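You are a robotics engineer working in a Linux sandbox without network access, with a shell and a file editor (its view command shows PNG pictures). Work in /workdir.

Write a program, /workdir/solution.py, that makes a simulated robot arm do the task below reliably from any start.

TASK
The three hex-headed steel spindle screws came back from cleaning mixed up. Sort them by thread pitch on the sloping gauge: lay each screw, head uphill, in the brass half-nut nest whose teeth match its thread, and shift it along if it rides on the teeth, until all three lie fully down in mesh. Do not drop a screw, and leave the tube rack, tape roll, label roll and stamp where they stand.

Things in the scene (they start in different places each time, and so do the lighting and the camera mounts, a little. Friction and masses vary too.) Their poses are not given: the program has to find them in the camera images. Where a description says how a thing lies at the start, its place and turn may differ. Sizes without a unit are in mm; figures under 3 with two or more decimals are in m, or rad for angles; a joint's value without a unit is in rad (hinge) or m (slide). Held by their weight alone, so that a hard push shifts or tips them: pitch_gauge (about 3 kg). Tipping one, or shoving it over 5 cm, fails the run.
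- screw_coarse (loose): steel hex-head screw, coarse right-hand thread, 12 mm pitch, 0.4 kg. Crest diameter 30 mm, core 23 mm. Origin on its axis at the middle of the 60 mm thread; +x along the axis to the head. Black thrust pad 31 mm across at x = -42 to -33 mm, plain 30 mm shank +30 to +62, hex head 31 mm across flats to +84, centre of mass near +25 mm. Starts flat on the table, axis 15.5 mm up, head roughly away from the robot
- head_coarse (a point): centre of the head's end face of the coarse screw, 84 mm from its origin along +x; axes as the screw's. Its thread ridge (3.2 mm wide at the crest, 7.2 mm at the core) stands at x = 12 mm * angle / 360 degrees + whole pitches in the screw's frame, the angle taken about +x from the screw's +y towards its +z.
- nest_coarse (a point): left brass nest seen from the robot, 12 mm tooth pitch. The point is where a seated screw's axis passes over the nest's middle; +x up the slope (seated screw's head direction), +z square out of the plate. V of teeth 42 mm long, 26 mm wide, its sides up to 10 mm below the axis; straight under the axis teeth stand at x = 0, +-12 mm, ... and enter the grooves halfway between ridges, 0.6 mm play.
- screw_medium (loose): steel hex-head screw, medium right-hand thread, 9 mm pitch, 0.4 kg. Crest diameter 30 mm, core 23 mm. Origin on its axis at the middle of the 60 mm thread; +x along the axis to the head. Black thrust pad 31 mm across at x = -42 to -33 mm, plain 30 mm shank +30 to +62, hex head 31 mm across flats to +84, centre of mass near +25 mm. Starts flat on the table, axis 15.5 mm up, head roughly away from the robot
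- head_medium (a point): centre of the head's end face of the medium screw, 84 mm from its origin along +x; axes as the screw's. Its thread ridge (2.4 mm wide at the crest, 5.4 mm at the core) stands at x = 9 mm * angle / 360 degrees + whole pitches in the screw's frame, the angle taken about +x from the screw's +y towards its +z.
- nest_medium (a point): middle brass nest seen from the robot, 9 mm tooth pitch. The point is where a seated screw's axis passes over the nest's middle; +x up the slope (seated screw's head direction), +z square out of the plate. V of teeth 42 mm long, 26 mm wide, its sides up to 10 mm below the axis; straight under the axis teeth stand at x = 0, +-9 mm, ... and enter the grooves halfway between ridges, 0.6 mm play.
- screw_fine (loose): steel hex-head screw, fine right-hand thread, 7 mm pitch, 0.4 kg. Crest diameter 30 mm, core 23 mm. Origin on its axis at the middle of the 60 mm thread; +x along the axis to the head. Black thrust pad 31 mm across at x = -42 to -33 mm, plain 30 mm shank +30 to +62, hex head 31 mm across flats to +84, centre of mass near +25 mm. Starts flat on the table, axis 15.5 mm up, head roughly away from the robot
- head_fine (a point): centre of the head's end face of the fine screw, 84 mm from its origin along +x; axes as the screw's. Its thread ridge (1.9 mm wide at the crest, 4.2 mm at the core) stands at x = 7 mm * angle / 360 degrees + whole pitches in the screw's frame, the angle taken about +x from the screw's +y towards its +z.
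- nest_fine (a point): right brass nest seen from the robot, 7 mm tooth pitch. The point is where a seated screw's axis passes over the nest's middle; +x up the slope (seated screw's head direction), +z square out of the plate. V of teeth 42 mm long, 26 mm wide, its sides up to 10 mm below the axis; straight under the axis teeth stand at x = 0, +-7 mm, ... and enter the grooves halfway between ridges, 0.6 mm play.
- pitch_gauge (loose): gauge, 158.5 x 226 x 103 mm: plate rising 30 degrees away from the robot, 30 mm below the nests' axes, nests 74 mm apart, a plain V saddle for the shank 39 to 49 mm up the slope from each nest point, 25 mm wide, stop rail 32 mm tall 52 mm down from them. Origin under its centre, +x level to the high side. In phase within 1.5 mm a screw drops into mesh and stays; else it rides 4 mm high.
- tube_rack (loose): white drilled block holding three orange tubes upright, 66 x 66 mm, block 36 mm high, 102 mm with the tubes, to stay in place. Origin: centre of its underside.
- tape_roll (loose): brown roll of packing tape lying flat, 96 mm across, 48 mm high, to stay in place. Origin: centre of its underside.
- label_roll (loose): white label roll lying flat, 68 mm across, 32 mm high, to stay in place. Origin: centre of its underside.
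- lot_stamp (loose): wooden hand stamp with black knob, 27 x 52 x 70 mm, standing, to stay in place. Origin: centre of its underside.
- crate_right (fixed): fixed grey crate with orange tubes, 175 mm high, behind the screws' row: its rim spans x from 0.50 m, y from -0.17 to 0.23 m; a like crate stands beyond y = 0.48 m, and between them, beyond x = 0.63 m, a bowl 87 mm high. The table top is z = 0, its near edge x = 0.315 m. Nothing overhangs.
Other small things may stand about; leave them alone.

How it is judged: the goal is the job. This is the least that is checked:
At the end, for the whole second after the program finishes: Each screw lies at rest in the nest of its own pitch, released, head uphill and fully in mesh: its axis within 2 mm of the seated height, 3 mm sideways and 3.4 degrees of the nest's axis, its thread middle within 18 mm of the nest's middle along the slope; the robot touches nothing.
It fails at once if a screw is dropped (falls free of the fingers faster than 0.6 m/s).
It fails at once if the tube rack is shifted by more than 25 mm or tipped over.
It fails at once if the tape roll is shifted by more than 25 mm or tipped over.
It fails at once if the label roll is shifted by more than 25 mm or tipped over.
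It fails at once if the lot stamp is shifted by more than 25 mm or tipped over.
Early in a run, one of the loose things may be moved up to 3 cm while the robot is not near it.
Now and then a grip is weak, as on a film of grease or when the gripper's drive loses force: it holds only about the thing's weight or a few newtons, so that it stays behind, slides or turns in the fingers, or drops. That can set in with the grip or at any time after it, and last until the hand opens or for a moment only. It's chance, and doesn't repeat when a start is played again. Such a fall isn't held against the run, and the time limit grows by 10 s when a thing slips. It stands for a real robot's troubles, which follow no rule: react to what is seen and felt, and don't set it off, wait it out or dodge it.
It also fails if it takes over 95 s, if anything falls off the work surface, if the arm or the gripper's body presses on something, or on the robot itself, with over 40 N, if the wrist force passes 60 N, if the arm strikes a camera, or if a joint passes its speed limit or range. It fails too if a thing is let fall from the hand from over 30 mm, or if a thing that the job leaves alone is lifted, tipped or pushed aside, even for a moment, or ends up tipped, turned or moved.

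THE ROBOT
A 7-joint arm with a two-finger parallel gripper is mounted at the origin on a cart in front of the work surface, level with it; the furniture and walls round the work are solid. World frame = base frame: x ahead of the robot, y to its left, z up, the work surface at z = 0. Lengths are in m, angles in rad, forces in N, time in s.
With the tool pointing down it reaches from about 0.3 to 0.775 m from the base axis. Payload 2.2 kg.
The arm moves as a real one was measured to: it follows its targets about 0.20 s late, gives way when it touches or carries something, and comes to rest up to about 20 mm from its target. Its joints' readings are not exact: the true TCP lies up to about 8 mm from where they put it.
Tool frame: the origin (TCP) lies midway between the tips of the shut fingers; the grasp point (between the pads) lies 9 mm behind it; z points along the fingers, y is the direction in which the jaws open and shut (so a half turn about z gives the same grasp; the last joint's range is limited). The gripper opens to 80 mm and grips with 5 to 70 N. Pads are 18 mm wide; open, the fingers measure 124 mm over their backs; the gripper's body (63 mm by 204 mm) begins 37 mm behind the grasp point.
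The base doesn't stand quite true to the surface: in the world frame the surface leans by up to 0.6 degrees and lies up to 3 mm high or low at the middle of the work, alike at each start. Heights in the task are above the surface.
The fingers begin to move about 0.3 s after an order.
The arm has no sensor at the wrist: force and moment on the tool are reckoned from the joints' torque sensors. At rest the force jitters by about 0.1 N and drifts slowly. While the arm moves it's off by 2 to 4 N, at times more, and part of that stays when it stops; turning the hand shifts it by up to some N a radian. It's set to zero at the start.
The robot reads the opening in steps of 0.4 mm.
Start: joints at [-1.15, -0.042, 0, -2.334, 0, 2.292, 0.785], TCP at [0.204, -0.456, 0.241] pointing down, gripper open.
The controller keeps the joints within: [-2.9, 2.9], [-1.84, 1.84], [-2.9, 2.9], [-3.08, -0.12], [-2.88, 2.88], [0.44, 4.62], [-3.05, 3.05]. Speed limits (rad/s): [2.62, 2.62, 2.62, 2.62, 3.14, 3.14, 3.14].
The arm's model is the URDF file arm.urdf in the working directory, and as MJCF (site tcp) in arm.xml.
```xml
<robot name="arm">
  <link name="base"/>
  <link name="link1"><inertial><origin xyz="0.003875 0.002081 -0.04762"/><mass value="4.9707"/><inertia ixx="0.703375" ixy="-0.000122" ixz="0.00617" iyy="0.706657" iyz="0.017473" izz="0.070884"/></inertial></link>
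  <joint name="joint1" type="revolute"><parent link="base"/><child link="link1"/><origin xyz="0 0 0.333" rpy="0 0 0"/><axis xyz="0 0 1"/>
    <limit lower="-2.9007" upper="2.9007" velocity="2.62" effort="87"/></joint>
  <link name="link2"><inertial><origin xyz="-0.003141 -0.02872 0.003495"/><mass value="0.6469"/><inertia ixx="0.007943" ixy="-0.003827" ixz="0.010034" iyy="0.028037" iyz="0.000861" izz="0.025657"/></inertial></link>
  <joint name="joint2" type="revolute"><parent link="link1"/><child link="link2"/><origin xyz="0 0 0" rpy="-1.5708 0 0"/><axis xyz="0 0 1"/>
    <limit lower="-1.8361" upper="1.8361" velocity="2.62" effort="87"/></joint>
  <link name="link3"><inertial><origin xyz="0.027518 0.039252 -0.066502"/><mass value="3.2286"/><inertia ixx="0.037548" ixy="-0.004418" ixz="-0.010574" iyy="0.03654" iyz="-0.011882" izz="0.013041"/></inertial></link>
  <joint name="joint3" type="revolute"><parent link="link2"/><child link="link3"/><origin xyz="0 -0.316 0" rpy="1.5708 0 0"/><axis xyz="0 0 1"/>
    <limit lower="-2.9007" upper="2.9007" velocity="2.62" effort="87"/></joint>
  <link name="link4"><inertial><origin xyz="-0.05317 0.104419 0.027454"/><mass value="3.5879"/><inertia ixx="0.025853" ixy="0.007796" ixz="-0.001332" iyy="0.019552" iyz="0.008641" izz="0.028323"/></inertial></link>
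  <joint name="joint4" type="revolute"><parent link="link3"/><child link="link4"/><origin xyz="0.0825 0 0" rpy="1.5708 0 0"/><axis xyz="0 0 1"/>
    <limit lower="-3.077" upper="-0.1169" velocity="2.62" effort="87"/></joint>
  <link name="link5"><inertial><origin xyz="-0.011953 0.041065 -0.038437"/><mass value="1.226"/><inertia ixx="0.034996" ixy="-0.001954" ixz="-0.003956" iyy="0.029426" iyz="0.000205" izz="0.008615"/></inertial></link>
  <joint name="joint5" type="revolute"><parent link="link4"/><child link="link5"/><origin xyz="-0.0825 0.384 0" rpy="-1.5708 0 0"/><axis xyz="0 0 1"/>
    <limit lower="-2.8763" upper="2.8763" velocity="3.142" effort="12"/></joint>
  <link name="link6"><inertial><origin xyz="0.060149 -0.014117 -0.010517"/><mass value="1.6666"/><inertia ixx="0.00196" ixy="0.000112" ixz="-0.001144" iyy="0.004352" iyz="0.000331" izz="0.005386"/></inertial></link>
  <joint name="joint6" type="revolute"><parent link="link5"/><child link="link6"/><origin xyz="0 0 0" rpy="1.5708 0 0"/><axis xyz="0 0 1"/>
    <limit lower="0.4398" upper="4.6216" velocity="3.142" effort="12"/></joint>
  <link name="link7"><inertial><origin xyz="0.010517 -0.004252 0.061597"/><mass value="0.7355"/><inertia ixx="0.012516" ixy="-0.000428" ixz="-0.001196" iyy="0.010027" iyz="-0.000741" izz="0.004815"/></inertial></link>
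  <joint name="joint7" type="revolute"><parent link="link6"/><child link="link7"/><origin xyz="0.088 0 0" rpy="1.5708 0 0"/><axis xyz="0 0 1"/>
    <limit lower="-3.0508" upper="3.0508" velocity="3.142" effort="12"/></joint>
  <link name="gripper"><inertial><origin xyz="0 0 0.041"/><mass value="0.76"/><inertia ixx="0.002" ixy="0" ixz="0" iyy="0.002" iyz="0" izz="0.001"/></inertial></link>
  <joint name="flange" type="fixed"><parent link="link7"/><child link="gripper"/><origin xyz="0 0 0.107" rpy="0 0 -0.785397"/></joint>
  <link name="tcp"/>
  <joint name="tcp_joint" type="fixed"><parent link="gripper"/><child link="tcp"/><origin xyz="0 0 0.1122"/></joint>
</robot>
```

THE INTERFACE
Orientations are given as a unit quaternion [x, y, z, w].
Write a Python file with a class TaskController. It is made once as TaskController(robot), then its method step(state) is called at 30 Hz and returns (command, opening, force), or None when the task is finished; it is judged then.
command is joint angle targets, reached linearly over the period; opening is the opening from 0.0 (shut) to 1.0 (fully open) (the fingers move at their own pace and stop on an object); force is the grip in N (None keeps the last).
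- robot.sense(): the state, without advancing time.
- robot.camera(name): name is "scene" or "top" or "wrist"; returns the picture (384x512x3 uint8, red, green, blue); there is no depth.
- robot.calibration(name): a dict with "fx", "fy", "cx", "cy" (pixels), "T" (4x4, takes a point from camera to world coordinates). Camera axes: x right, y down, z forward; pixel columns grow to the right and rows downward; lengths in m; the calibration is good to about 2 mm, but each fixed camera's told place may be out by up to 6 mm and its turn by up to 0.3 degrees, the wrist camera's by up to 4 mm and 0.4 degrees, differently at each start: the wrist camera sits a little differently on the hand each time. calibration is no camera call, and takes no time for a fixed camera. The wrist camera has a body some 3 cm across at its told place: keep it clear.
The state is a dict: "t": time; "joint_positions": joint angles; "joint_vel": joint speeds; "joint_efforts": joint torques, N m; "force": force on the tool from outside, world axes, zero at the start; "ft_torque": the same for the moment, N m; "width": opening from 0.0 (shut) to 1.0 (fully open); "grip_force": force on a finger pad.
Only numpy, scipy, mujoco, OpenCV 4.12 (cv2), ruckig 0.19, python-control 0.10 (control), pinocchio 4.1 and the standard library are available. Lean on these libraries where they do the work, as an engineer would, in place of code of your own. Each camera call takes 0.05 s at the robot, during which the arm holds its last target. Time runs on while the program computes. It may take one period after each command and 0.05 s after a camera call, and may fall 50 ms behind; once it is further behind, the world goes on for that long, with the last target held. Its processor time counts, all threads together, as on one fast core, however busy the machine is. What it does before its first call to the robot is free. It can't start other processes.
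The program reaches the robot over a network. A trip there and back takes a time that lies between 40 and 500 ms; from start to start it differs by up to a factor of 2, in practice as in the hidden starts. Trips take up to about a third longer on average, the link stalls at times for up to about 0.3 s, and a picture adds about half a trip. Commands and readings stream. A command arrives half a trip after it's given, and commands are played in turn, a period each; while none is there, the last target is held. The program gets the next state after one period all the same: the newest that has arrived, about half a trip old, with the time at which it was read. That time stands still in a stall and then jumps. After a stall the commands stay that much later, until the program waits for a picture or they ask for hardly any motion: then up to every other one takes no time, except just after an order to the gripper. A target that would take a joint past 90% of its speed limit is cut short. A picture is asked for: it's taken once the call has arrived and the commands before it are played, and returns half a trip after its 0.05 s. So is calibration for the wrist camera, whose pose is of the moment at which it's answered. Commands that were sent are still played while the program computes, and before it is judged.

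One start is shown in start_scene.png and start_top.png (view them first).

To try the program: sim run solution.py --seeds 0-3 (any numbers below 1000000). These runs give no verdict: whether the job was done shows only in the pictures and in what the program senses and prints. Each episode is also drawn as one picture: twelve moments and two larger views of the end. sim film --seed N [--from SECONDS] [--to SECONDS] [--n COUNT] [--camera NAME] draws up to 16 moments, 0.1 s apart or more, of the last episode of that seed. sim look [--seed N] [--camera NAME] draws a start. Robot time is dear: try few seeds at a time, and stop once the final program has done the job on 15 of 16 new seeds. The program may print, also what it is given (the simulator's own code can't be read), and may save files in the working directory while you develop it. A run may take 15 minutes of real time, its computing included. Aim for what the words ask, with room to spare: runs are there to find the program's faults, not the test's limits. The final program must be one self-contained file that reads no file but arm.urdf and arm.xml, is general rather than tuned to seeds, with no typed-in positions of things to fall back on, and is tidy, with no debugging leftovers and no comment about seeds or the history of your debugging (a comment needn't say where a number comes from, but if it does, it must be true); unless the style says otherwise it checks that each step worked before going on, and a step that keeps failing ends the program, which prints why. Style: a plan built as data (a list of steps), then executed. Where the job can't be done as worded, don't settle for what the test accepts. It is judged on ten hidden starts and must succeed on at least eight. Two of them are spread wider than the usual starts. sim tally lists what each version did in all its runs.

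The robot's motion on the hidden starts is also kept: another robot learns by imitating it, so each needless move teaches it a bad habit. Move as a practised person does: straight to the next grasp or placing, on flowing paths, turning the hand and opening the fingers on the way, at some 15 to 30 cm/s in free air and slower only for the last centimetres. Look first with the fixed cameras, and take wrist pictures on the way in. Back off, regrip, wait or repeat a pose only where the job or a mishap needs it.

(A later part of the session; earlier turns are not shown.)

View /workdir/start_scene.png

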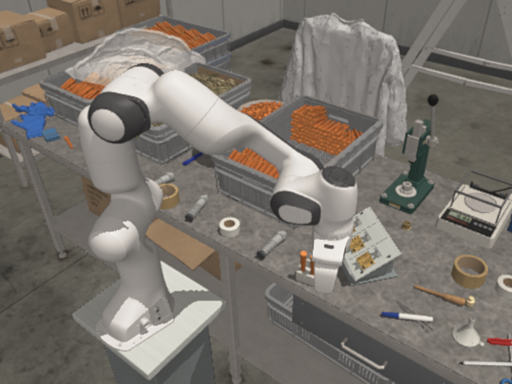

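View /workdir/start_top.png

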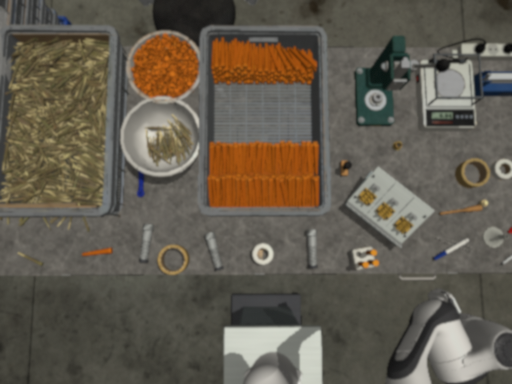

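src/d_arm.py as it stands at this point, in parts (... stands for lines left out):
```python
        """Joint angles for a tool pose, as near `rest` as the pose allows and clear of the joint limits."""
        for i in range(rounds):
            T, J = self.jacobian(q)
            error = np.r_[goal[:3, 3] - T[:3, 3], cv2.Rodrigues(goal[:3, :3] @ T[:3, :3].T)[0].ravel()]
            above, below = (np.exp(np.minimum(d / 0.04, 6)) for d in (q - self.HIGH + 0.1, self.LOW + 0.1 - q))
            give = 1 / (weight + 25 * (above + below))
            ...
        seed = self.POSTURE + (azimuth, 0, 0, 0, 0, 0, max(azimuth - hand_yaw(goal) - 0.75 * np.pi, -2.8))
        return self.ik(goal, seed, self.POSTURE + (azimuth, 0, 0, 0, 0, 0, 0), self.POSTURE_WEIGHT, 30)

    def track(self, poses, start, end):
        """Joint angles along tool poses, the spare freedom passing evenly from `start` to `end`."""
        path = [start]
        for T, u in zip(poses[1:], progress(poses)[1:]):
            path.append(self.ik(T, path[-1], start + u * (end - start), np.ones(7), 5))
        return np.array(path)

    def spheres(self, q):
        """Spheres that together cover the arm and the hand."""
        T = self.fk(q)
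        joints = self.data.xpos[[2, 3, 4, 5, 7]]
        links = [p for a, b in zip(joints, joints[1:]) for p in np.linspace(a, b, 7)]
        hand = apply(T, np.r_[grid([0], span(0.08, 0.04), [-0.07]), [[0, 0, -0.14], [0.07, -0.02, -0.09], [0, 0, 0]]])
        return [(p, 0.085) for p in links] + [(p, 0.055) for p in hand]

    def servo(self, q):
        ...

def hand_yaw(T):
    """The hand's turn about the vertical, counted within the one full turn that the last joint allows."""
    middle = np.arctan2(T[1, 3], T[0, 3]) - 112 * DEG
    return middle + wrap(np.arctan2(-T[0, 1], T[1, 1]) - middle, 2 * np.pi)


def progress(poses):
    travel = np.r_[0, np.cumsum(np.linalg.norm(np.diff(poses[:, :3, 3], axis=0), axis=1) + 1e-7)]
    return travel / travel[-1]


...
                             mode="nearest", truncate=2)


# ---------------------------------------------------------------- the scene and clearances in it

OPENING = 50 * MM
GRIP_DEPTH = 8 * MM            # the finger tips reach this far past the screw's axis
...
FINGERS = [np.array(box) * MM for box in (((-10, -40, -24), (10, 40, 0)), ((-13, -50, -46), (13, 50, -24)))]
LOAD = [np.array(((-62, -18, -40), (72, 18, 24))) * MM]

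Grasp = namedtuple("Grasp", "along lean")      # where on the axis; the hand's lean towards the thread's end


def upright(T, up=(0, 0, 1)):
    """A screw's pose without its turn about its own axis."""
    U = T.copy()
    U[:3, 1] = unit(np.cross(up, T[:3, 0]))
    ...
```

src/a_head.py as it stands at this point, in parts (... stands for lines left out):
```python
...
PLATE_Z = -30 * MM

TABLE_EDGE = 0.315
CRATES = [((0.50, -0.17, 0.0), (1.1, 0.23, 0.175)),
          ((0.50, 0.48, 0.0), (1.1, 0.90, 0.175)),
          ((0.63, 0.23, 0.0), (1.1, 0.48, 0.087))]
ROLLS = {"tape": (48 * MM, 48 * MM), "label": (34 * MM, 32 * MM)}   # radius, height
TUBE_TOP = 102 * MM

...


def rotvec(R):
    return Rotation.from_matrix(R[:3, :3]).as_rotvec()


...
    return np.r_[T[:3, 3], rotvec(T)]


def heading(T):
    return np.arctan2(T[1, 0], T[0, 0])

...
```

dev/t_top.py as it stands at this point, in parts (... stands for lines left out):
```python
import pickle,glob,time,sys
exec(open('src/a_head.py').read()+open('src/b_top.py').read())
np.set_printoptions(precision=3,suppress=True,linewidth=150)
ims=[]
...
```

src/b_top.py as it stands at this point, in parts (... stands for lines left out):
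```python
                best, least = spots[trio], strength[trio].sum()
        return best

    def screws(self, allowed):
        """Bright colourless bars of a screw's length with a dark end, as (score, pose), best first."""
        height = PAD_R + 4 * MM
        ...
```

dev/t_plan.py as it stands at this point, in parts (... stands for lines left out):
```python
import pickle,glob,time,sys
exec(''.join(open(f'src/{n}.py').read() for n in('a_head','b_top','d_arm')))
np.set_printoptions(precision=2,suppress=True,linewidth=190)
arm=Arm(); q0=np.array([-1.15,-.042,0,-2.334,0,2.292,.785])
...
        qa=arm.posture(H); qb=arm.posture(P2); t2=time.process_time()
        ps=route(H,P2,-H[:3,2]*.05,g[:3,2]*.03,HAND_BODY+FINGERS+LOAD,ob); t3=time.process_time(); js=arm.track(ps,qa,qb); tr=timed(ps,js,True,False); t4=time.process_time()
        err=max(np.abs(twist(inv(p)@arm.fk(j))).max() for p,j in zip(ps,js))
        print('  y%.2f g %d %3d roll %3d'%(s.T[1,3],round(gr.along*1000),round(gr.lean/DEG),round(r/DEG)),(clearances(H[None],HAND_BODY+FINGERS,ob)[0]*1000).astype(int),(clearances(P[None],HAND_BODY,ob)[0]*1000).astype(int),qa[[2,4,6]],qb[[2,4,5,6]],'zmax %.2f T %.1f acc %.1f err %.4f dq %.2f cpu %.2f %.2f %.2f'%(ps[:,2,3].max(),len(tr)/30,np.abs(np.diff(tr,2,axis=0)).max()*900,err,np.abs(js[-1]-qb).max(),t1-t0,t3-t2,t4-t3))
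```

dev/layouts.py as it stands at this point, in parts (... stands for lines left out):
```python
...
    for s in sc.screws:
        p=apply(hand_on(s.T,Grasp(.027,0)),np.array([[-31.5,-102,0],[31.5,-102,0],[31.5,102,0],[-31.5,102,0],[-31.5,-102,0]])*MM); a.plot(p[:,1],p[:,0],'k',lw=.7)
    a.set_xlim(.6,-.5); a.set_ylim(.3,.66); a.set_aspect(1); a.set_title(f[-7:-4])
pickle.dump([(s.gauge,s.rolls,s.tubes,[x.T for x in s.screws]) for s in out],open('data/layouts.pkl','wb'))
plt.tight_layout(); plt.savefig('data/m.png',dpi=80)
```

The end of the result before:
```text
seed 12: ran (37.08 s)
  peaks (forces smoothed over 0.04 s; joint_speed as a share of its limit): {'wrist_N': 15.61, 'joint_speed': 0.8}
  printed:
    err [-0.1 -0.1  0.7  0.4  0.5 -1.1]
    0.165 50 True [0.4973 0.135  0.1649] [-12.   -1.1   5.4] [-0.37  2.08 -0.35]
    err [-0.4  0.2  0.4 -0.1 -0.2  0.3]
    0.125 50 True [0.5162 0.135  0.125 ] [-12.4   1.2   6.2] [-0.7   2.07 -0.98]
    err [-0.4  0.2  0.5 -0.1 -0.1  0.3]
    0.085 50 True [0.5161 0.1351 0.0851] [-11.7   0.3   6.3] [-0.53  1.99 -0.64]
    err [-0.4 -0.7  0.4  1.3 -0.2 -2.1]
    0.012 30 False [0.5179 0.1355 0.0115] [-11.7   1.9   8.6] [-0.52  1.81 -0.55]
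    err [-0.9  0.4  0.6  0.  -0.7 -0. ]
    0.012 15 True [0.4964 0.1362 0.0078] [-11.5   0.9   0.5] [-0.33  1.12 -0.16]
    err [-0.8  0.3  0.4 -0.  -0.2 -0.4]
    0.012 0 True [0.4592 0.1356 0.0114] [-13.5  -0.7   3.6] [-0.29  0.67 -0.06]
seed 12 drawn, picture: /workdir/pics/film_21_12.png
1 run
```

```bash
cd /workdir; python3 - <<'E'
s=open('dev/probe3_tail.py').read()
s=s[:s.index("        P=lambda")]+'''        P=lambda x,y,z,l=0,yaw=0:pose((x,y,z))@turn(z=yaw*DEG)@turn(y=-l*DEG)@HAND_DOWN
        yield from s.goj(A.posture(P(.42,.0,.2)),3)
        for name,pre,a,b in(('low edge',[],P(.455,.03,.118),P(.505,.03,.118)),('mid',[],P(.455,.03,.085),P(.505,.03,.085)),
              ('end mid',[P(.42,.25,.13)],P(.455,.312,.10),P(.505,.312,.10)),
              ('side wall',[P(.44,.355,.10),P(.56,.355,.1)],P(.56,.335,.02),P(.56,.29,.02)),('left wall',[],P(.56,.375,.02),P(.56,.43,.02))):
            for p in pre: yield from s.goj(A.posture(p),1.4)
            yield from s.goj(A.posture(a),1.3)
            n=int(np.linalg.norm((b-a)[:3,3])/.03*30); js=[d.q]
            for u in np.linspace(0,1,n)[1:]: js.append(A.ik(a+u*(b-a),js[-1],js[-1],np.ones(7),3))
            def watch(k): return np.linalg.norm((d.tool()-A.fk(d.state['joint_positions']))[:3,3])>.012
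            r=yield from d.follow(np.array(js),watch); yield from d.hold(.2)
            T=A.fk(d.state['joint_positions']); print(name,r,T[:3,3].round(4),(rotvec(T@inv(a))/DEG).round(1),d.state['force'].round(1),d.state['ft_torque'].round(2))
            yield from s.goj(js[0],.6)
'''
open('dev/probe3_tail.py','w').write(s)
E
cat src/a_head.py src/d_arm.py src/e_drive.py dev/probe3_tail.py > dev/probe3.py; sim run dev/probe3.py --seeds 4
```

```text
seed 4: ran (27.29 s)
  peaks (forces smoothed over 0.04 s; joint_speed as a share of its limit): {'wrist_N': 14.3, 'joint_speed': 0.62}
  printed:
    low edge True [0.4864 0.0298 0.118 ] [-0.1  1.5  0.5] [-8.   3.9  2.9] [0.68 1.21 0.27]
    mid True [0.4839 0.0292 0.0851] [-0.1  1.1  2.1] [-8.7  3.   4.3] [0.81 0.91 0.91]
    end mid True [0.4891 0.3121 0.0997] [-0.3  1.5 -0.9] [-6.6  2.6  1.6] [ 0.25  0.81 -0.84]
    side wall True [0.56   0.3134 0.0188] [ 0.5 -0.6  0.7] [ 3.5 16.6 -0.6] [ 2.21 -0.52  0.28]
    left wall True [0.5597 0.4002 0.0135] [-0.6  0.5 -0. ] [ 2.5  0.6 -4. ] [ 0.01 -0.51  0.14]
seed 4 drawn, picture: /workdir/pics/film_22_4.png
1 run
```

```bash
cd /workdir; python3 - <<'E'
s=open('src/d_arm.py').read()
s=s[:s.index("\n# ---------------------------------------------------------------- the scene and clearances")]
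a=s.index("    def track("); b=s.index("    def spheres(")
s=s[:a]+'''    def track(self, poses, start, end):
        """Joint angles from `start` to `end` along tool poses. Near a singularity the orientation gives way."""
        weight = np.repeat([60.0, 6.0], 3)
        path, detour = [], np.zeros(7)
        for goal, u in zip(poses, progress(poses, 0.1)):
            straight = start + u * (end - start)
            for _ in range(3):
                T, J = self.jacobian(straight + detour)
                A = weight[:, None] * J
                detour = np.linalg.solve(A.T @ A + np.eye(7), A.T @ (weight * pose_error(goal, T) + A @ detour))
            path.append(straight + detour)
        return np.clip([start, *path[1:-1], end], self.LOW + 0.03, self.HIGH - 0.03)

'''+s[b:]
s=s.replace("error = np.r_[goal[:3, 3] - T[:3, 3], cv2.Rodrigues(goal[:3, :3] @ T[:3, :3].T)[0].ravel()]","error = pose_error(goal, T)")
s=s.replace("- 112 * DEG","- 122 * DEG")
s=s.replace('''def progress(poses):
    travel = np.r_[0, np.cumsum(np.linalg.norm(np.diff(poses[:, :3, 3], axis=0), axis=1) + 1e-7)]
''','''def progress(poses, lever=0.0):
    """The share of the way done at each pose; a turn counts as the travel it gives at the radius `lever`."""
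    steps = np.diff(poses[:, :3] * (lever, lever, lever, 1), axis=0)
    travel = np.r_[0, np.cumsum(np.linalg.norm(steps, axis=(1, 2)) + 1e-7)]
''')
open('src/d_arm.py','w').write(s)
s=open('src/a_head.py').read()
s=s.replace('''def heading(T):''','''def pose_error(goal, T):
    return np.r_[goal[:3, 3] - T[:3, 3], rotvec(goal[:3, :3] @ T[:3, :3].T)]


def heading(T):''')
s=s.replace("    return Rotation.from_matrix(R[:3, :3]).as_rotvec()","""    quaternion, vector = np.zeros(4), np.zeros(3)
    mujoco.mju_mat2Quat(quaternion, R[:3, :3].ravel())
    mujoco.mju_quat2Vel(vector, quaternion, 1)
    return vector""")
s=s.replace('''CRATES = [((0.50, -0.17, 0.0), (1.1, 0.23, 0.175)),
          ((0.50, 0.48, 0.0), (1.1, 0.90, 0.175)),
          ((0.63, 0.23, 0.0), (1.1, 0.48, 0.087))]
''','''FIXTURES = [((0.50, -0.17, 0.148), (1.1, 0.23, 0.175)), ((0.519, -0.151, 0), (1.1, 0.211, 0.15)),   # rim, wall
            ((0.50, 0.48, 0.148), (1.1, 0.90, 0.175)), ((0.519, 0.499, 0), (1.1, 0.881, 0.15)),
            ((0.63, 0.23, 0), (1.1, 0.48, 0.087))]                                                  # bowl
''')
open('src/a_head.py','w').write(s)
s=open('src/b_top.py').read()
s=s.replace("in CRATES","in FIXTURES")
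s=s.replace('''    def screws(self''','''    def clutter(self, allowed):
        """Places where something coloured lies."""
        tint = np.dstack([self.at(self.view.channel(*mix), 10 * MM) for mix in ((1, 0, -1), (0.5, -1, 0.5))])
        free = allowed & self.open_table(10 * MM)
        coloured = np.linalg.norm(tint - np.median(tint[free], 0), axis=-1) > 0.45
        cells = np.unique(np.argwhere(coloured & free) // 4, axis=0) * 4 + 1.5
        return self.CHART.place(cells[:, ::-1])

    def screws(self''')
open('src/b_top.py','w').write(s)
E
cat > src/d2_scene.py <<'E'

# ---------------------------------------------------------------- the scene, and room to move in it

OPENING = 50 * MM
GRIP_DEPTH = 8 * MM            # the finger tips reach this far past the screw's axis
PICK_HOVER, NEST_HOVER = 60 * MM, 32 * MM

# Where along the screw; the hand's lean towards the thread's end, its roll about the screw, and its swing
# about the vertical, which the screw follows as the fingers close.
Grasp = namedtuple("Grasp", "along lean roll swing", defaults=(0, 0))


def upright(T, up=(0, 0, 1)):
    """A screw's pose without its turn about its own axis."""
    U = T.copy()
    U[:3, 1] = unit(np.cross(up, T[:3, 0]))
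    U[:3, 2] = np.cross(T[:3, 0], U[:3, 1])
    return U


def hold_of(grasp):
    """The tool's pose on an upright screw that the fingers have closed on."""
    return pose((grasp.along, 0, 0), (0, -grasp.lean, 0)) @ HAND_DOWN @ shift(z=GRIP_DEPTH)


def hand_on(screw, grasp):
    return screw @ pose((grasp.along, 0, 0), (0, 0, grasp.swing)) @ pose((-grasp.along, 0, 0), (grasp.roll, 0, 0)) \
        @ hold_of(grasp)


@dataclass(eq=False)
class Screw:
    T: np.ndarray                  # pose in the world, while it is loose
    kind: str = None
    seat: np.ndarray = None        # pose in the gauge's frame, once it lies in its nest


@dataclass
class Scene:
    gauge: np.ndarray
    rolls: dict = field(default_factory=dict)
    tubes: np.ndarray = None
    clutter: tuple = ()
    screws: list = field(default_factory=list)
    offset: np.ndarray = field(default_factory=lambda: np.zeros(3))     # wrist camera's places less top camera's

    def nest(self, kind):
        return self.gauge @ shift(y=THREADS[kind].nest_y)

    def loose(self):
        return [screw for screw in self.screws if screw.seat is None]

    def seats(self):
        return [screw.seat for screw in self.screws if screw.seat is not None]

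    def rack(self):
        """The rack's pose: its tubes stand on three corners of a square."""
        a, b = max(itertools.combinations(self.tubes, 2), key=lambda pair: np.linalg.norm(pair[0] - pair[1]))
        return pose((*(a + b) / 2, 0), (0, 0, np.arctan2(*(a - b)[::-1]) + np.pi / 4))


class Room:
    """Distances from the hand and the wrist to everything but one screw. Things are grown sideways by the
    doubt about where they are, so that a distance of zero is just acceptable."""

    RANGE, COMFORT = 25 * MM, 12 * MM

    def __init__(self, scene, but, opening=OPENING):
        spec = mujoco.MjSpec.from_file("arm.xml")
        self.spec, self.weights = spec, []
        self.add_robot(opening)
        self.add_scene(scene, but)
        self.model = spec.compile()
        self.data = mujoco.MjData(self.model)
        self.data.qpos[:7] = self.parked = np.array([np.pi / 2, -1, 0, -1, 0, 1, 0])
        self.thing = self.model.geom_user[:, 0].astype(int) if False else None
        self.weights = np.array(self.weights)
        self.load = self.model.geom("load").id
        self.mocap = self.model.body("load").jntadr[0]
E
cat > src/d2_scene.py <<'E'

# ---------------------------------------------------------------- the scene, and room to move in it

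OPENING = 50 * MM
GRIP_DEPTH = 8 * MM            # the finger tips reach this far past the screw's axis
PICK_HOVER, NEST_HOVER = 60 * MM, 32 * MM

# Where along the screw; the hand's lean towards the thread's end, its roll about the screw, and its swing
# about the vertical, which the screw follows as the fingers close.
Grasp = namedtuple("Grasp", "along lean roll swing", defaults=(0, 0))


def upright(T, up=(0, 0, 1)):
    """A screw's pose without its turn about its own axis."""
    U = T.copy()
    U[:3, 1] = unit(np.cross(up, T[:3, 0]))
    U[:3, 2] = np.cross(T[:3, 0], U[:3, 1])
    return U


def hold_of(grasp):
    """The tool's pose on an upright screw that the fingers have closed on."""
    return pose((grasp.along, 0, 0), (0, -grasp.lean, 0)) @ HAND_DOWN @ shift(z=GRIP_DEPTH)


def gripped(screw, grasp):
    """The pose that an upright screw takes as the fingers close."""
    return screw @ pose((grasp.along, 0, 0), (0, 0, grasp.swing)) @ pose((-grasp.along, 0, 0), (grasp.roll, 0, 0))


def hand_on(screw, grasp):
    return gripped(screw, grasp) @ hold_of(grasp)


@dataclass(eq=False)
class Screw:
    T: np.ndarray                  # pose in the world, while it is loose
    kind: str = None
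    seat: np.ndarray = None        # pose in the gauge's frame, once it lies in its nest


@dataclass
class Scene:
    gauge: np.ndarray
    rolls: dict = field(default_factory=dict)
    tubes: np.ndarray = None
    clutter: tuple = ()
    screws: list = field(default_factory=list)
    offset: tuple = (0, 0, 0)      # from where the top camera puts things to where the hand finds them

    def nest(self, kind):
        return self.gauge @ shift(y=THREADS[kind].nest_y)

    def loose(self):
        return [screw for screw in self.screws if screw.seat is None]

    def seats(self):
        return [screw.seat for screw in self.screws if screw.seat is not None]

    def rack(self):
        """The rack's pose: its tubes stand on three corners of a square."""
        a, b = max(itertools.combinations(self.tubes, 2), key=lambda pair: np.linalg.norm(pair[0] - pair[1]))
        return pose((*(a + b) / 2, 0), (0, 0, np.arctan2(*(a - b)[::-1]) + np.pi / 4))


class Room:
    """Distances from the hand, its load and the wrist to each thing in the scene but the screw in hand.
    Things are grown sideways by the doubt about their place, so a distance of zero is just acceptable."""

    RANGE, COMFORT = 22 * MM, 12 * MM
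    BOX, CYLINDER, CAPSULE, SPHERE, MESH = (getattr(mujoco.mjtGeom, "mjGEOM_" + name)
                                            for name in ("BOX", "CYLINDER", "CAPSULE", "SPHERE", "MESH"))

    def __init__(self, scene, but, doubt=5 * MM):
        self.spec = mujoco.MjSpec.from_file("arm.xml")
        self.things = []           # (weight, shapes); touching a bystander weighs most
        self.add_robot()
        self.add_scene(scene, but, doubt)
        self.owner = np.repeat(np.arange(len(self.things)), [len(shapes) for _, shapes in self.things])
        self.weights = np.array([weight for weight, _ in self.things])
        for _, shapes in self.things:
            for kind, T, size in shapes:
                self.spec.worldbody.add_geom(type=kind, size=size, pos=T[:3, 3], quat=self.free_joint(T)[3:],
                                             contype=0, conaffinity=1)
        self.model = self.spec.compile()
        self.data = mujoco.MjData(self.model)

    def add_robot(self):
        hand, load = (self.spec.worldbody.add_body() for _ in range(2))
        hand.add_freejoint(), load.add_freejoint()

        def part(body, **shape):
            body.add_geom(contype=1, conaffinity=0, margin=self.RANGE, **shape)

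        def rod(body, kind, a, b, radius):
            part(body, type=kind, fromto=np.r_[a, b] * MM, size=(radius * MM, 0, 0))

        hulls = finger_shapes(OPENING) + [
            np.r_[grid([-19, 19], [-102, 102], [-46]), grid([-24, 24], [-103, 103], [-112])] * MM,   # gripper body
            grid([-22, 22], [0, 92], [-112, -158]) * MM]                                            # cable socket
        for i, hull in enumerate(hulls):
            self.spec.add_mesh(name=f"hull{i}", uservert=hull.ravel())
            part(hand, type=self.MESH, meshname=f"hull{i}")
        rod(hand, self.CYLINDER, (0, 0, -112), (0, 0, -275), 46)
        rod(hand, self.CAPSULE, (50, -23, -100), (77, -23, -93), 21)                                # camera
        rod(load, self.CYLINDER, (-42, 0, 0), (84, 0, 0), 17)
        rod(self.spec.body("link5"), self.CAPSULE, (0, -5, 0), (0, 70, 0), 55)
        rod(self.spec.body("link5"), self.CAPSULE, (0, 85, -40), (0, 30, -200), 45)

    def add_scene(self, scene, but, doubt):
        def box(T, low, high, grow=doubt):
            return self.BOX, T @ shift(*np.add(low, high) / 2), np.subtract(high, low) / 2 + (grow, grow, 0)

        def post(xy, radius, height):
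            return self.CYLINDER, seen @ shift(*xy, height / 2), (radius + doubt, height / 2, 0)

        seen = shift(*scene.offset)
        self.things += [(1, [box(np.eye(4), *corners, 4 * MM)]) for corners in FIXTURES]
        self.things += [(2, [post(xy, *ROLLS[name])]) for name, xy in scene.rolls.items()]
        if scene.tubes is not None:
            self.things.append((2, [box(seen @ scene.rack(), np.array([-33, -33, 0]) * MM, np.array([33, 33, 36]) * MM)]))
            self.things.append((3, [post(xy, 9 * MM, TUBE_TOP + MM) for xy in scene.tubes]))
        self.things.append((2, [post(xy, 4 * MM, 20 * MM) for xy in scene.clutter]))
        self.things += [(1, [box(scene.gauge, *np.array(corners) * MM, 2 * MM)]) for corners in (
            ((-60, -113, -70), (96, 113, -30)), ((-60, -113, -30), (-52, 113, 2)), ((-21, -87, -30), (49, 87, -14)))]
        for screw in scene.screws:
            if screw is not but:
                T = seen @ screw.T if screw.seat is None else scene.gauge @ screw.seat
                self.things.append((0.5, [(self.CYLINDER, T @ pose((21 * MM, 0, 0), (0, np.pi / 2, 0)),
                                           (17 * MM, 63 * MM, 0))]))

    @staticmethod
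    def free_joint(T):
        state = np.r_[T[:3, 3], 0, 0, 0, 0]
        mujoco.mju_mat2Quat(state[3:], T[:3, :3].ravel())
        return state

    def gaps(self, hand, load=None, joints=None):
        away = (0, 0, 2, 1, 0, 0, 0)
        self.data.qpos[:7] = 0 if joints is None else joints
        self.data.qpos[7:14] = self.free_joint(hand)
        self.data.qpos[14:] = away if load is None else self.free_joint(load)
        mujoco.mj_kinematics(self.model, self.data)
        mujoco.mj_collision(self.model, self.data)
        gaps = np.full(len(self.things), self.RANGE)
        if self.data.ncon:
            np.minimum.at(gaps, self.owner[self.data.contact.geom.min(1)], self.data.contact.dist)
        return gaps

    def crowding(self, gaps):
        """Zero with comfortable room, growing as it shrinks, and steeply once it is used up."""
        return self.weights @ (0.5 * np.maximum(1 - gaps / self.COMFORT, 0) ** 2 + np.maximum(-gaps, 0) / (2 * MM))


def cheapest(options, extra_cost, limit=np.inf):
    """Among (cost, option) pairs sorted by cost, the least cost below `limit` with extra_cost(option, budget)
    added, and its option."""
    best = limit, None
    for cost, option in options:
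        if cost >= best[0]:
            break
        total = cost + extra_cost(option, best[0] - cost)
        if total < best[0]:
            best = total, option
    return best


def ranked_grasps(places, leans, swings, per_cm):
    """Grasps in order of preference: over the centre of mass, upright and square to the screw."""
    grasps = [Grasp(*g) for g in grid(np.array(places) * MM, np.array(leans) * DEG,
                                      np.array([0, -6, 6]) * DEG, np.array(swings) * DEG)]
    return sorted((per_cm * (abs(g.along - 27 * MM) / (10 * MM)) ** 1.5 + 0.2 * (g.lean / (20 * DEG)) ** 2 +
                   0.1 * abs(g.roll) / (6 * DEG) + 0.35 * abs(g.swing) / (20 * DEG), g) for g in grasps)


CARRYING_GRASPS = ranked_grasps([7, 17, 27, 37, 47], [-20, -10, 0, 10, 18, 25], [0, -10, 10, -20, 20], 0.1)
PULLING_GRASPS = ranked_grasps([-36, -22, -8, 52], [-25, -12, 0, 12, 22, 30], [0, -10, 10, -20, 20], 0.01)
NEST_ROLLS = [(0.1 * (roll / 12) ** 2, roll * DEG) for roll in (0, 6, -6, 12, -12)]
SLIDES = sorted(((0.1 * np.hypot(x, y) / 0.05 + 0.1 * abs(yaw) / 0.4, (x, y, yaw)) for x, y, yaw in
                 grid(np.arange(-0.14, 0.061, 0.02), span(0.12, 0.02), [0, -0.4, 0.4])))


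class Planner:
    """Chooses grasps and paths for one screw."""

    def __init__(self, arm, scene, screw, doubt=5 * MM):
        self.arm, self.scene, self.screw = arm, scene, screw
        self.room = Room(scene, screw, doubt)
        self.nest_costs = {}

    def reach_cost(self, hand):
        q = self.arm.posture(hand)
        missed = np.abs(pose_error(hand, self.arm.fk(q))).max() > MM
        near_limit = max(0, 0.15 - np.minimum(q - Arm.LOW, Arm.HIGH - q).min())
        return 100 * missed + 5 * near_limit + 0.5 * (q[6] > 1.5) + \
            self.room.crowding(self.room.gaps(shift(z=2), joints=q))

    def pick_cost(self, T, grasp, budget):
        load = gripped(T, grasp)
        hand = load @ hold_of(grasp)
        gaps = self.room.gaps(hand, load if grasp.swing else None)
        for back in (PICK_HOVER, PICK_HOVER / 2):
            if self.room.crowding(gaps) < budget:
                gaps = np.minimum(gaps, self.room.gaps(hand @ shift(z=-back)))
        return self.room.crowding(gaps)

    def nest_roll(self, hold):
        """The cost of laying the screw down with this hold, and the best roll of the hand about it."""
        def cost(roll, budget):
            hand = self.scene.nest(self.screw.kind) @ pose((2 * MM, 0, 0), (roll, 0, 0)) @ hold
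            gaps = np.minimum(self.room.gaps(hand), self.room.gaps(shift(*self.scene.gauge[:3, 2] * NEST_HOVER) @ hand))
            crowding = self.room.crowding(np.where(self.room.in_nest, self.room.RANGE, gaps))
            return crowding + (self.reach_cost(hand) if crowding < budget else 0)
        return cheapest(NEST_ROLLS, cost)

    def grasp(self, T, options, limit=np.inf, to_nest=True):
        """The cost and the best of `options` for the screw lying at T."""
        T = upright(T)

        def cost(grasp, budget):
            total = self.pick_cost(T, grasp, budget)
            if total < budget and to_nest and self.screw.kind:
                if grasp[:2] not in self.nest_costs:
                    self.nest_costs[grasp[:2]] = self.nest_roll(hold_of(grasp))[0]
                total += self.nest_costs[grasp[:2]]
            return total + (self.reach_cost(hand_on(T, grasp)) if total < budget else 0)
        return cheapest(options, cost, limit)

    def slide(self, T, grasp):
        """The cost of the best place to slide the screw to, held by `grasp`, and its pose there."""
        start = gripped(upright(T), grasp._replace(roll=0))
        hold = inv(start) @ hand_on(upright(T), grasp)
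        allowed = np.minimum(self.room.gaps(start @ hold, start) - MM, 5 * MM)

        def moved(move, share=1.0):
            return shift(*np.multiply(move[:2], share)) @ start @ \
                pose((grasp.along, 0, 0), (0, 0, move[2] * share)) @ shift(x=-grasp.along)

        def cost(move, budget):
            goal = moved(move)
            if screw_ends(goal)[:, 0].min() < TABLE_EDGE + 25 * MM:
                return np.inf
            total = self.room.crowding(self.room.gaps(goal @ hold, goal))
            if total < budget:
                total += min(self.pick_cost(goal, Grasp(27 * MM, lean * DEG), budget) for lean in (0, 10))
            if total < budget and any((self.room.gaps(moved(move, u) @ hold, moved(move, u)) < allowed).any()
                                      for u in np.linspace(0, 1, 9)[1:]):
                return np.inf
            return total + (self.pick_cost(goal, grasp._replace(swing=0), budget) if total < budget else 0)
        total, move = cheapest(SLIDES, cost)
        return total, None if move is None else moved(move)

    def route(self, q, goal, leave, arrive, held=None):
        """Tool poses and joint angles on the shortest of a family of arcs that keeps clear, or else on the most
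        open one. It sets off along the vector `leave` and comes in from the direction of `arrive`."""
        start, end = self.arm.fk(q), self.arm.posture(goal)
        a, b = start[:3, 3] + leave, goal[:3, 3] + arrive
        arcs = []
        for rise, limit in grid([0, 0.03, 0.06, 0.1, 0.15], [1, 0.45, 0.41, 0.37]):
            middle = a + np.array([[0.15], [0.85]]) * (b - a)
            middle[:, 2] = np.maximum(middle[:, 2], min(a[2], b[2]) + rise)
            middle[:, 0] = np.minimum(middle[:, 0], limit)
            arcs.append([a, *middle, b])
        arcs = sorted(np.unique(arcs, axis=0),
                      key=lambda arc: np.linalg.norm(np.diff(arc, axis=0), axis=1).sum() + 0.3 * arc[1:3, 2].mean())
        length = np.linalg.norm(b - a) + np.linalg.norm(leave) + np.linalg.norm(arrive)
        turning = (min(0.7 * np.linalg.norm(leave) / length, 0.4), 1.0)

        def gaps(T, joints=None):
            return self.room.gaps(T, None if held is None else T @ held, joints)

        def shortfall(poses, joints):
            room = np.min([gap - 2 * MM + 0.2 * np.linalg.norm(poses[:, :3, 3] - T[:3, 3], axis=1)[:, None]
                           for gap, T in ends], 0)
            return (np.minimum(room, Room.RANGE) - [gaps(*both) for both in zip(poses, joints)]).max()

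        ends = [(gaps(start, q), start), (gaps(goal, end), goal)]
        best = np.inf, None
        for arc in arcs:
            poses = curve(start, goal, arc, turning)
            if shortfall(poses, [None] * len(poses)) < best[0] - 2 * MM:
                joints = self.arm.track(poses, q, end)
                poses = np.array([self.arm.fk(j) for j in joints])
                best = min(best, (shortfall(poses, joints), (poses, joints)), key=lambda found: found[0])
            if best[0] < 2 * MM:
                break
        self.shortfall = best[0]
        return best[1]

E
python3 - <<'E'
s=open('/workdir/src/d2_scene.py').read()
s=s.replace("""        self.things += [(1, [box(scene.gauge, *np.array(corners) * MM, 2 * MM)]) for corners in (
            ((-60, -113, -70), (96, 113, -30)), ((-60, -113, -30), (-52, 113, 2)), ((-21, -87, -30), (49, 87, -14)))]
""","""        first = len(self.things)
        self.things += [(1, [box(scene.gauge, *np.array(corners) * MM, 2 * MM)]) for corners in (
            ((-21, -87, -30), (49, 87, -14)), ((-60, -113, -70), (96, 113, -30)), ((-60, -113, -30), (-52, 113, 2)))]
        self.nests = first
""")
s=s.replace("""            crowding = self.room.crowding(np.where(self.room.in_nest, self.room.RANGE, gaps))
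""","""            gaps[self.room.nests] = Room.RANGE
            crowding = self.room.crowding(gaps)
""")
open('/workdir/src/d2_scene.py','w').write(s)
E
cat > dev/t_plan.py <<'E'
import pickle,glob,time,sys
exec(''.join(open(f'src/{n}.py').read() for n in('a_head','b_top','c_wrist','d_arm','d2_scene')))
np.set_printoptions(precision=2,suppress=True,linewidth=190)
arm=Arm(); q0=np.array([-1.15,-.042,0,-2.334,0,2.292,.785]); pt=time.process_time
G=lambda g:None if g is None else (round(g.along*1000),*[round(x/DEG) for x in g[1:]])
for k,(g,rolls,tubes,Ts) in enumerate(pickle.load(open('data/layouts.pkl','rb'))):
    sc=Scene(g,rolls,tubes,screws=[Screw(T) for T in Ts]); print(k)
    for s in sc.screws:
        s.kind=None; t0=pt(); P=Planner(arm,sc,s); t1=pt(); c,gr=P.grasp(s.T,CARRYING_GRASPS,6); t2=pt()
        line='  y%5.2f cost %.2f %s cpu %.3f %.2f'%(s.T[1,3],c,G(gr),t1-t0,t2-t1)
        if gr is not None:
            H=hand_on(s.T,gr); line+=' gap %d'%(1000*min(P.room.gaps(H).min(),P.room.gaps(H@shift(z=-.06)).min()))
            s.kind='coarse'; c2,g2=P.grasp(s.T,CARRYING_GRASPS); t3=pt(); nc,r=P.nest_roll(hold_of(g2)); line+=' | coarse %.2f %s nest %.2f roll %d cpu %.2f'%(c2,G(g2),nc,round(r/DEG),t3-t2)
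            H=hand_on(s.T,g2); qa=arm.posture(H); P2=sc.nest(s.kind)@shift(z=NEST_HOVER)@turn(x=r)@hold_of(g2); t3=pt()
            ps,js=P.route(qa,P2,-H[:3,2]*.05,g[:3,2]*.025,inv(hold_of(g2))); tr=timed(ps,js,True,False)
            line+=' | short %d zmax %.2f T %.1f acc %.1f cpu %.2f %s %s'%(P.shortfall*1000,ps[:,2,3].max(),len(tr)/30,np.abs(np.diff(tr,2,axis=0)).max()*900,pt()-t3,qa[[2,4,6]],js[-1][[2,4,6]])
        print(line)
        if c>1.2:
            t0=pt(); c,gr=P.grasp(s.T,PULLING_GRASPS,to_nest=False); t1=pt(); c2,T2=P.slide(s.T,gr); H=hand_on(s.T,gr)
            print('       pull %.2f'%c,G(gr),'gap %d'%(1000*min(P.room.gaps(H).min(),P.room.gaps(H@shift(z=-.06)).min())),'slide %.2f'%c2,None if T2 is None else (s.T[:2,3],T2[:2,3],round(heading(T2)/DEG)),'cpu %.2f %.2f'%(t1-t0,pt()-t1))
E
OMP_NUM_THREADS=1 python3 dev/t_plan.py
```

```text
0
  y-0.18 cost 0.89 (7, 18, 0, 20) cpu 0.004 0.08 gap 8 | coarse 1.92 (47, -20, -6, -20) nest 0.00 roll 0 cpu 0.16 | short 17 zmax 0.14 T 1.9 acc 7.7 cpu 0.05 [ 0.05  0.11 -1.82] [-0.01 -0.06 -2.08]
  y 0.13 cost 0.00 (27, 0, 0, 0) cpu 0.004 0.00 gap 21 | coarse 0.03 (27, 0, 0, 0) nest 0.03 roll 6 cpu 0.00 | short 12 zmax 0.20 T 3.0 acc 4.2 cpu 0.08 [ 0.01 -0.02 -2.11] [-0.02 -0.05 -2.12]
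  y 0.46 cost 0.01 (27, 0, 0, 0) cpu 0.004 0.00 gap 10 | coarse 0.03 (27, 0, 0, 0) nest 0.03 roll 6 cpu 0.00 | short 22 zmax 0.20 T 4.1 acc 4.1 cpu 0.08 [ 0.01 -0.01 -1.57] [-0.02 -0.05 -2.12]
1
  y-0.17 cost 0.36 (37, 0, 0, 10) cpu 0.004 0.02 gap 7 | coarse 0.36 (37, 0, 0, 10) nest 0.00 roll 0 cpu 0.02 | short 6 zmax 0.20 T 2.2 acc 10.4 cpu 0.07 [ 0.03 -0.06 -2.81] [ 0.45 -0.09 -2.68]
  y 0.20 cost 0.11 (27, 0, 6, 0) cpu 0.004 0.00 gap 9 | coarse 0.11 (27, 0, 6, 0) nest 0.00 roll 0 cpu 0.00 | short 12 zmax 0.20 T 3.4 acc 11.3 cpu 0.07 [ 0.15  0.16 -2.49] [ 0.45 -0.14 -2.64]
  y 0.27 cost 6.00 None cpu 0.004 0.06
       pull 0.44 (-36, 22, 0, 0) gap 8 slide 41.70 (array([0.54, 0.27]), array([0.54, 0.29]), 0) cpu 0.03 0.25
2
  y-0.17 cost 0.74 (7, 18, -6, -10) cpu 0.004 0.07 gap 10 | coarse 4.33 (37, 0, 6, 20) nest 0.03 roll 6 cpu 0.13 | short 10 zmax 0.20 T 2.1 acc 10.0 cpu 0.09 [ 0.12  0.13 -2.79] [ 0.06 -0.05 -2.19]
  y 0.17 cost 0.00 (27, 0, 0, 0) cpu 0.004 0.00 gap 19 | coarse 0.03 (27, 0, 0, 0) nest 0.03 roll 6 cpu 0.01 | short 10 zmax 0.20 T 3.1 acc 4.2 cpu 0.07 [ 0.01 -0.02 -1.68] [ 0.05 -0.06 -2.18]
  y 0.26 cost 0.34 (27, 18, 0, -10) cpu 0.004 0.02 gap 11 | coarse 0.65 (27, 10, -6, -10) nest 0.16 roll 12 cpu 0.08 | short 10 zmax 0.20 T 3.5 acc 4.4 cpu 0.09 [-0.21 -0.27 -1.65] [ 0.11 -0.29 -2.03]
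3
  y-0.15 cost 0.70 (17, 25, -6, -10) cpu 0.004 0.07 gap 11 | coarse 2.52 (7, 10, 0, -10) nest 1.59 roll 12 cpu 0.14 | short 11 zmax 0.15 T 2.1 acc 9.2 cpu 0.08 [-0.22  0.01 -1.78] [ 0.3  -0.83 -1.95]
  y 0.20 cost 0.23 (27, 10, 6, 0) cpu 0.004 0.01 gap 8 | coarse 0.27 (27, 10, 6, 0) nest 0.04 roll 6 cpu 0.02 | short 11 zmax 0.20 T 3.6 acc 18.4 cpu 0.06 [ 0.28 -0.02 -2.49] [ 0.22 -0.53 -2.13]
  y 0.45 cost 0.00 (27, 0, 0, 0) cpu 0.004 0.00 gap 22 | coarse 0.03 (27, 0, 0, 0) nest 0.03 roll 6 cpu 0.00 | short 19 zmax 0.20 T 4.1 acc 13.6 cpu 0.07 [ 0.01 -0.01 -2.23] [ 0.49 -0.15 -2.5 ]
4
  y-0.16 cost 0.33 (17, 10, 0, -10) cpu 0.004 0.02 gap 11 | coarse 3.53 (37, -10, 6, 20) nest 0.04 roll 6 cpu 0.16 | short 5 zmax 0.20 T 2.3 acc 11.1 cpu 0.10 [ 0.04  0.06 -2.71] [ 0.05  0.04 -2.22]
  y 0.19 cost 0.05 (27, 0, 0, 0) cpu 0.004 0.00 gap 9 | coarse 0.21 (27, -10, 0, 0) nest 0.16 roll 12 cpu 0.04 | short 10 zmax 0.20 T 3.2 acc 4.2 cpu 0.08 [ 0.09  0.18 -1.84] [ 0.21  0.25 -2.48]
  y 0.44 cost 0.10 (27, 0, -6, 0) cpu 0.004 0.00 gap 13 | coarse 0.31 (27, -10, -6, 0) nest 0.16 roll 12 cpu 0.05 | short 26 zmax 0.20 T 4.0 acc 4.1 cpu 0.08 [ 0.03  0.05 -1.58] [ 0.21  0.25 -2.48]
5
  y-0.11 cost 0.00 (27, 0, 0, 0) cpu 0.004 0.00 gap 21 | coarse 2.12 (47, 0, -6, 0) nest 1.50 roll 12 cpu 0.17 | short 0 zmax 0.16 T 2.4 acc 9.7 cpu 0.07 [-0.15 -0.21 -2.53] [ 0.43 -0.04 -2.37]
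  y 0.14 cost 0.21 (27, 0, 6, 0) cpu 0.004 0.01 gap 8 | coarse 1.99 (47, 0, 6, 0) nest 1.50 roll 12 cpu 0.17 | short 9 zmax 0.20 T 3.1 acc 11.0 cpu 0.09 [ 0.17  0.13 -2.03] [ 0.43 -0.04 -2.37]
  y 0.28 cost 0.99 (17, 18, -6, -20) cpu 0.004 0.06 gap 6 | coarse 21.88 (27, 18, 0, -20) nest 19.83 roll 12 cpu 0.17 | short 19 zmax 0.13 T 4.0 acc 31.4 cpu 0.10 [-0.3  -0.33 -1.11] [ 0.04 -0.26 -2.07]
6
  y-0.14 cost 0.03 (27, 0, 0, 0) cpu 0.004 0.00 gap 10 | coarse 0.11 (27, 0, 0, 0) nest 0.08 roll 6 cpu 0.01 | short 6 zmax 0.20 T 2.4 acc 11.0 cpu 0.07 [ 0.15 -0.33 -2.89] [ 0.27 -0.08 -2.36]
  y 0.18 cost 0.10 (27, 0, 6, 0) cpu 0.003 0.00 gap 13 | coarse 0.18 (27, 0, 6, 0) nest 0.08 roll 6 cpu 0.01 | short 11 zmax 0.20 T 3.1 acc 9.3 cpu 0.07 [ 0.18  0.15 -2.28] [ 0.27 -0.08 -2.36]
  y 0.38 cost 0.17 (27, 0, 6, 0) cpu 0.004 0.00 gap 7 | coarse 0.25 (27, -10, 6, 0) nest 0.03 roll 6 cpu 0.02 | short 35 zmax 0.13 T 3.7 acc 7.3 cpu 0.07 [ 0.08  0.17 -1.93] [ 0.15  0.18 -2.56]
7
  y-0.05 cost 0.00 (27, 0, 0, 0) cpu 0.004 0.00 gap 17 | coarse 3.82 (47, 0, 6, -20) nest 2.54 roll 12 cpu 0.16 | short 0 zmax 0.20 T 2.7 acc 9.6 cpu 0.08 [ 0.17  0.16 -2.42] [ 0.39 -0.07 -2.31]
  y 0.21 cost 0.10 (27, 0, 6, 0) cpu 0.004 0.00 gap 12 | coarse 2.93 (47, 0, 0, 0) nest 2.54 roll 12 cpu 0.17 | short 18 zmax 0.20 T 3.2 acc 9.3 cpu 0.08 [ 0.01 -0.02 -1.76] [ 0.39 -0.07 -2.31]
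  y 0.33 cost 0.10 (27, 0, -6, 0) cpu 0.004 0.00 gap 14 | coarse 0.95 (47, -10, 0, -10) nest 0.36 roll 12 cpu 0.18 | short 48 zmax 0.20 T 3.6 acc 5.3 cpu 0.08 [ 0.04  0.06 -1.95] [ 0.22  0.32 -2.6 ]
8
  y-0.14 cost 0.05 (27, 0, 0, 0) cpu 0.004 0.00 gap 9 | coarse 10.50 (37, 0, 6, -10) nest 9.64 roll 12 cpu 0.18 | short 9 zmax 0.13 T 2.0 acc 10.3 cpu 0.06 [ 0.19  0.14 -2.2 ] [ 0.78 -0.1  -2.68]
  y 0.11 cost 0.00 (27, 0, 0, 0) cpu 0.004 0.00 gap 22 | coarse 8.39 (47, 0, 0, 0) nest 7.82 roll 12 cpu 0.15 | short 0 zmax 0.14 T 2.9 acc 17.8 cpu 0.04 [ 0.01 -0.02 -2.09] [ 0.78 -0.03 -2.73]
  y 0.42 cost 0.18 (27, 18, 0, 0) cpu 0.004 0.01 gap 9 | coarse 13.49 (37, 10, 0, 20) nest 12.64 roll 12 cpu 0.15 | short 5 zmax 0.20 T 4.0 acc 5.9 cpu 0.07 [-0.02 -0.06 -2.12] [ 0.49 -0.82 -2.03]
9
  y-0.03 cost 0.00 (27, 0, 0, 0) cpu 0.003 0.00 gap 11 | coarse 0.10 (27, 0, 0, 0) nest 0.10 roll 12 cpu 0.02 | short 6 zmax 0.20 T 2.7 acc 12.2 cpu 0.04 [ 0.01 -0.03 -2.58] [ 0.7   0.04 -2.82]
  y 0.19 cost 0.11 (27, 0, 6, 0) cpu 0.003 0.00 gap 10 | coarse 0.16 (37, 0, 0, 0) nest 0.05 roll 6 cpu 0.01 | short 9 zmax 0.20 T 3.3 acc 11.4 cpu 0.07 [ 0.01 -0.02 -1.83] [ 0.49  0.06 -2.73]
  y 0.45 cost 0.05 (27, 10, 0, 0) cpu 0.004 0.00 gap 15 | coarse 0.17 (27, 10, 0, 0) nest 0.12 roll 12 cpu 0.02 | short 13 zmax 0.20 T 4.4 acc 10.1 cpu 0.08 [-0.01 -0.05 -2.16] [ 0.66 -0.52 -2.38]
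10
  y-0.13 cost 0.00 (27, 0, 0, 0) cpu 0.004 0.00 gap 15 | coarse 0.03 (27, 0, 0, 0) nest 0.03 roll 6 cpu 0.00 | short 8 zmax 0.20 T 2.4 acc 5.7 cpu 0.08 [ 0.02 -0.04 -2.71] [ 0.06 -0.04 -2.2 ]
  y 0.25 cost 0.88 (7, 10, 6, -20) cpu 0.004 0.07 gap 8 | coarse 1.29 (17, 10, 6, -20) nest 0.32 roll 12 cpu 0.11 | short 11 zmax 0.20 T 3.6 acc 9.5 cpu 0.08 [ 0.13  0.01 -2.16] [ 0.12 -0.29 -2.04]
  y 0.39 cost 0.05 (27, 10, 0, 0) cpu 0.004 0.00 gap 21 | coarse 0.16 (27, 10, 0, 0) nest 0.11 roll 12 cpu 0.02 | short 19 zmax 0.20 T 4.0 acc 5.6 cpu 0.08 [-0.01 -0.06 -2.16] [ 0.14 -0.29 -2.04]
11
  y-0.15 cost 0.32 (17, 10, 0, -10) cpu 0.004 0.01 gap 13 | coarse 2.22 (7, -10, 6, -20) nest 0.55 roll 12 cpu 0.13 | short 12 zmax 0.20 T 2.3 acc 11.0 cpu 0.09 [ 0.16  0.31 -2.22] [ 0.32  0.24 -2.51]
  y 0.23 cost 1.15 (47, -10, 6, -10) cpu 0.004 0.06 gap 4 | coarse 1.15 (47, -10, 6, -10) nest 0.00 roll 0 cpu 0.08 | short 12 zmax 0.20 T 3.3 acc 3.8 cpu 0.06 [ 0.13  0.26 -2.14] [-0.08 -0.17 -1.99]
  y 0.45 cost 0.15 (27, 10, -6, 0) cpu 0.004 0.01 gap 12 | coarse 0.42 (37, 0, 6, 10) nest 0.04 roll 6 cpu 0.05 | short 16 zmax 0.15 T 3.8 acc 4.7 cpu 0.07 [ 0.06  0.08 -1.66] [ 0.01 -0.05 -2.15]
12
  y-0.08 cost 0.00 (27, 0, 0, 0) cpu 0.004 0.00 gap 17 | coarse 2.59 (47, -10, 6, 0) nest 1.73 roll 12 cpu 0.19 | short 0 zmax 0.14 T 2.2 acc 4.8 cpu 0.07 [ 0.09  0.17 -2.5 ] [ 0.24  0.34 -2.59]
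  y 0.27 cost 0.59 (17, 18, -6, -10) cpu 0.004 0.04 gap 8 | coarse 27.47 (37, 18, 0, -20) nest 25.52 roll 12 cpu 0.18 | short 12 zmax 0.17 T 3.8 acc 21.5 cpu 0.08 [-0.33 -0.26 -1.26] [ 0.02 -0.16 -2.09]
  y 0.35 cost 0.09 (27, 10, 0, 0) cpu 0.004 0.00 gap 9 | coarse 2.79 (37, -20, -6, 20) nest 1.52 roll 12 cpu 0.23 | short 48 zmax 0.20 T 3.5 acc 7.3 cpu 0.09 [ 0.02  0.04 -1.92] [ 0.12  0.3  -2.55]
13
  y-0.15 cost 0.15 (27, 10, -6, 0) cpu 0.003 0.01 gap 12 | coarse 3.16 (47, 0, 0, -20) nest 1.94 roll 12 cpu 0.18 | short 7 zmax 0.20 T 2.5 acc 11.8 cpu 0.08 [ 0.01 -0.03 -2.24] [ 0.39 -0.02 -2.36]
  y 0.17 cost 0.20 (27, 10, 6, 0) cpu 0.004 0.01 gap 8 | coarse 2.96 (47, 0, 0, -20) nest 1.94 roll 12 cpu 0.16 | short 18 zmax 0.20 T 3.2 acc 10.6 cpu 0.08 [ 0.01 -0.02 -2.17] [ 0.39 -0.02 -2.36]
  y 0.38 cost 0.10 (27, 0, 6, 0) cpu 0.004 0.01 gap 14 | coarse 0.66 (47, -10, 0, 0) nest 0.32 roll 12 cpu 0.13 | short 34 zmax 0.20 T 3.9 acc 5.6 cpu 0.08 [ 0.06  0.11 -1.64] [ 0.21  0.31 -2.6 ]
14
  y-0.18 cost 0.05 (27, 10, 0, 0) cpu 0.004 0.00 gap 21 | coarse 0.38 (37, 10, 0, 0) nest 0.23 roll 12 cpu 0.06 | short 7 zmax 0.15 T 2.2 acc 14.2 cpu 0.06 [-0.13 -0.03 -2.  ] [ 0.75 -0.47 -2.5 ]
  y 0.13 cost 0.00 (27, 0, 0, 0) cpu 0.003 0.00 gap 22 | coarse 0.26 (27, 0, 0, 0) nest 0.26 roll 12 cpu 0.04 | short 5 zmax 0.20 T 3.4 acc 15.9 cpu 0.06 [ 0.01 -0.03 -2.26] [ 0.76 -0.01 -2.83]
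  y 0.35 cost 0.05 (27, 10, 0, 0) cpu 0.004 0.00 gap 17 | coarse 0.36 (27, 0, -6, 0) nest 0.26 roll 12 cpu 0.05 | short 17 zmax 0.15 T 3.9 acc 17.0 cpu 0.08 [-0.02 -0.07 -1.33] [ 0.76 -0.01 -2.83]
15
  y-0.10 cost 0.27 (27, 0, 6, 0) cpu 0.004 0.01 gap 6 | coarse 1.15 (47, 0, 0, 0) nest 0.79 roll 12 cpu 0.18 | short 2 zmax 0.16 T 2.3 acc 7.5 cpu 0.07 [ 0.02 -0.04 -2.76] [ 0.26 -0.06 -2.19]
  y 0.15 cost 0.15 (17, 10, 0, 0) cpu 0.004 0.00 gap 13 | coarse 1.93 (47, 0, 6, 20) nest 0.79 roll 12 cpu 0.18 | short 9 zmax 0.20 T 3.1 acc 7.8 cpu 0.09 [ 0.17  0.12 -1.94] [ 0.26 -0.06 -2.19]
  y 0.42 cost 0.05 (27, 10, 0, 0) cpu 0.004 0.00 gap 17 | coarse 4.17 (47, 0, 6, 20) nest 0.79 roll 12 cpu 0.17 | short 25 zmax 0.20 T 4.0 acc 9.9 cpu 0.09 [ 0.07  0.1  -2.43] [ 0.26 -0.06 -2.19]
```

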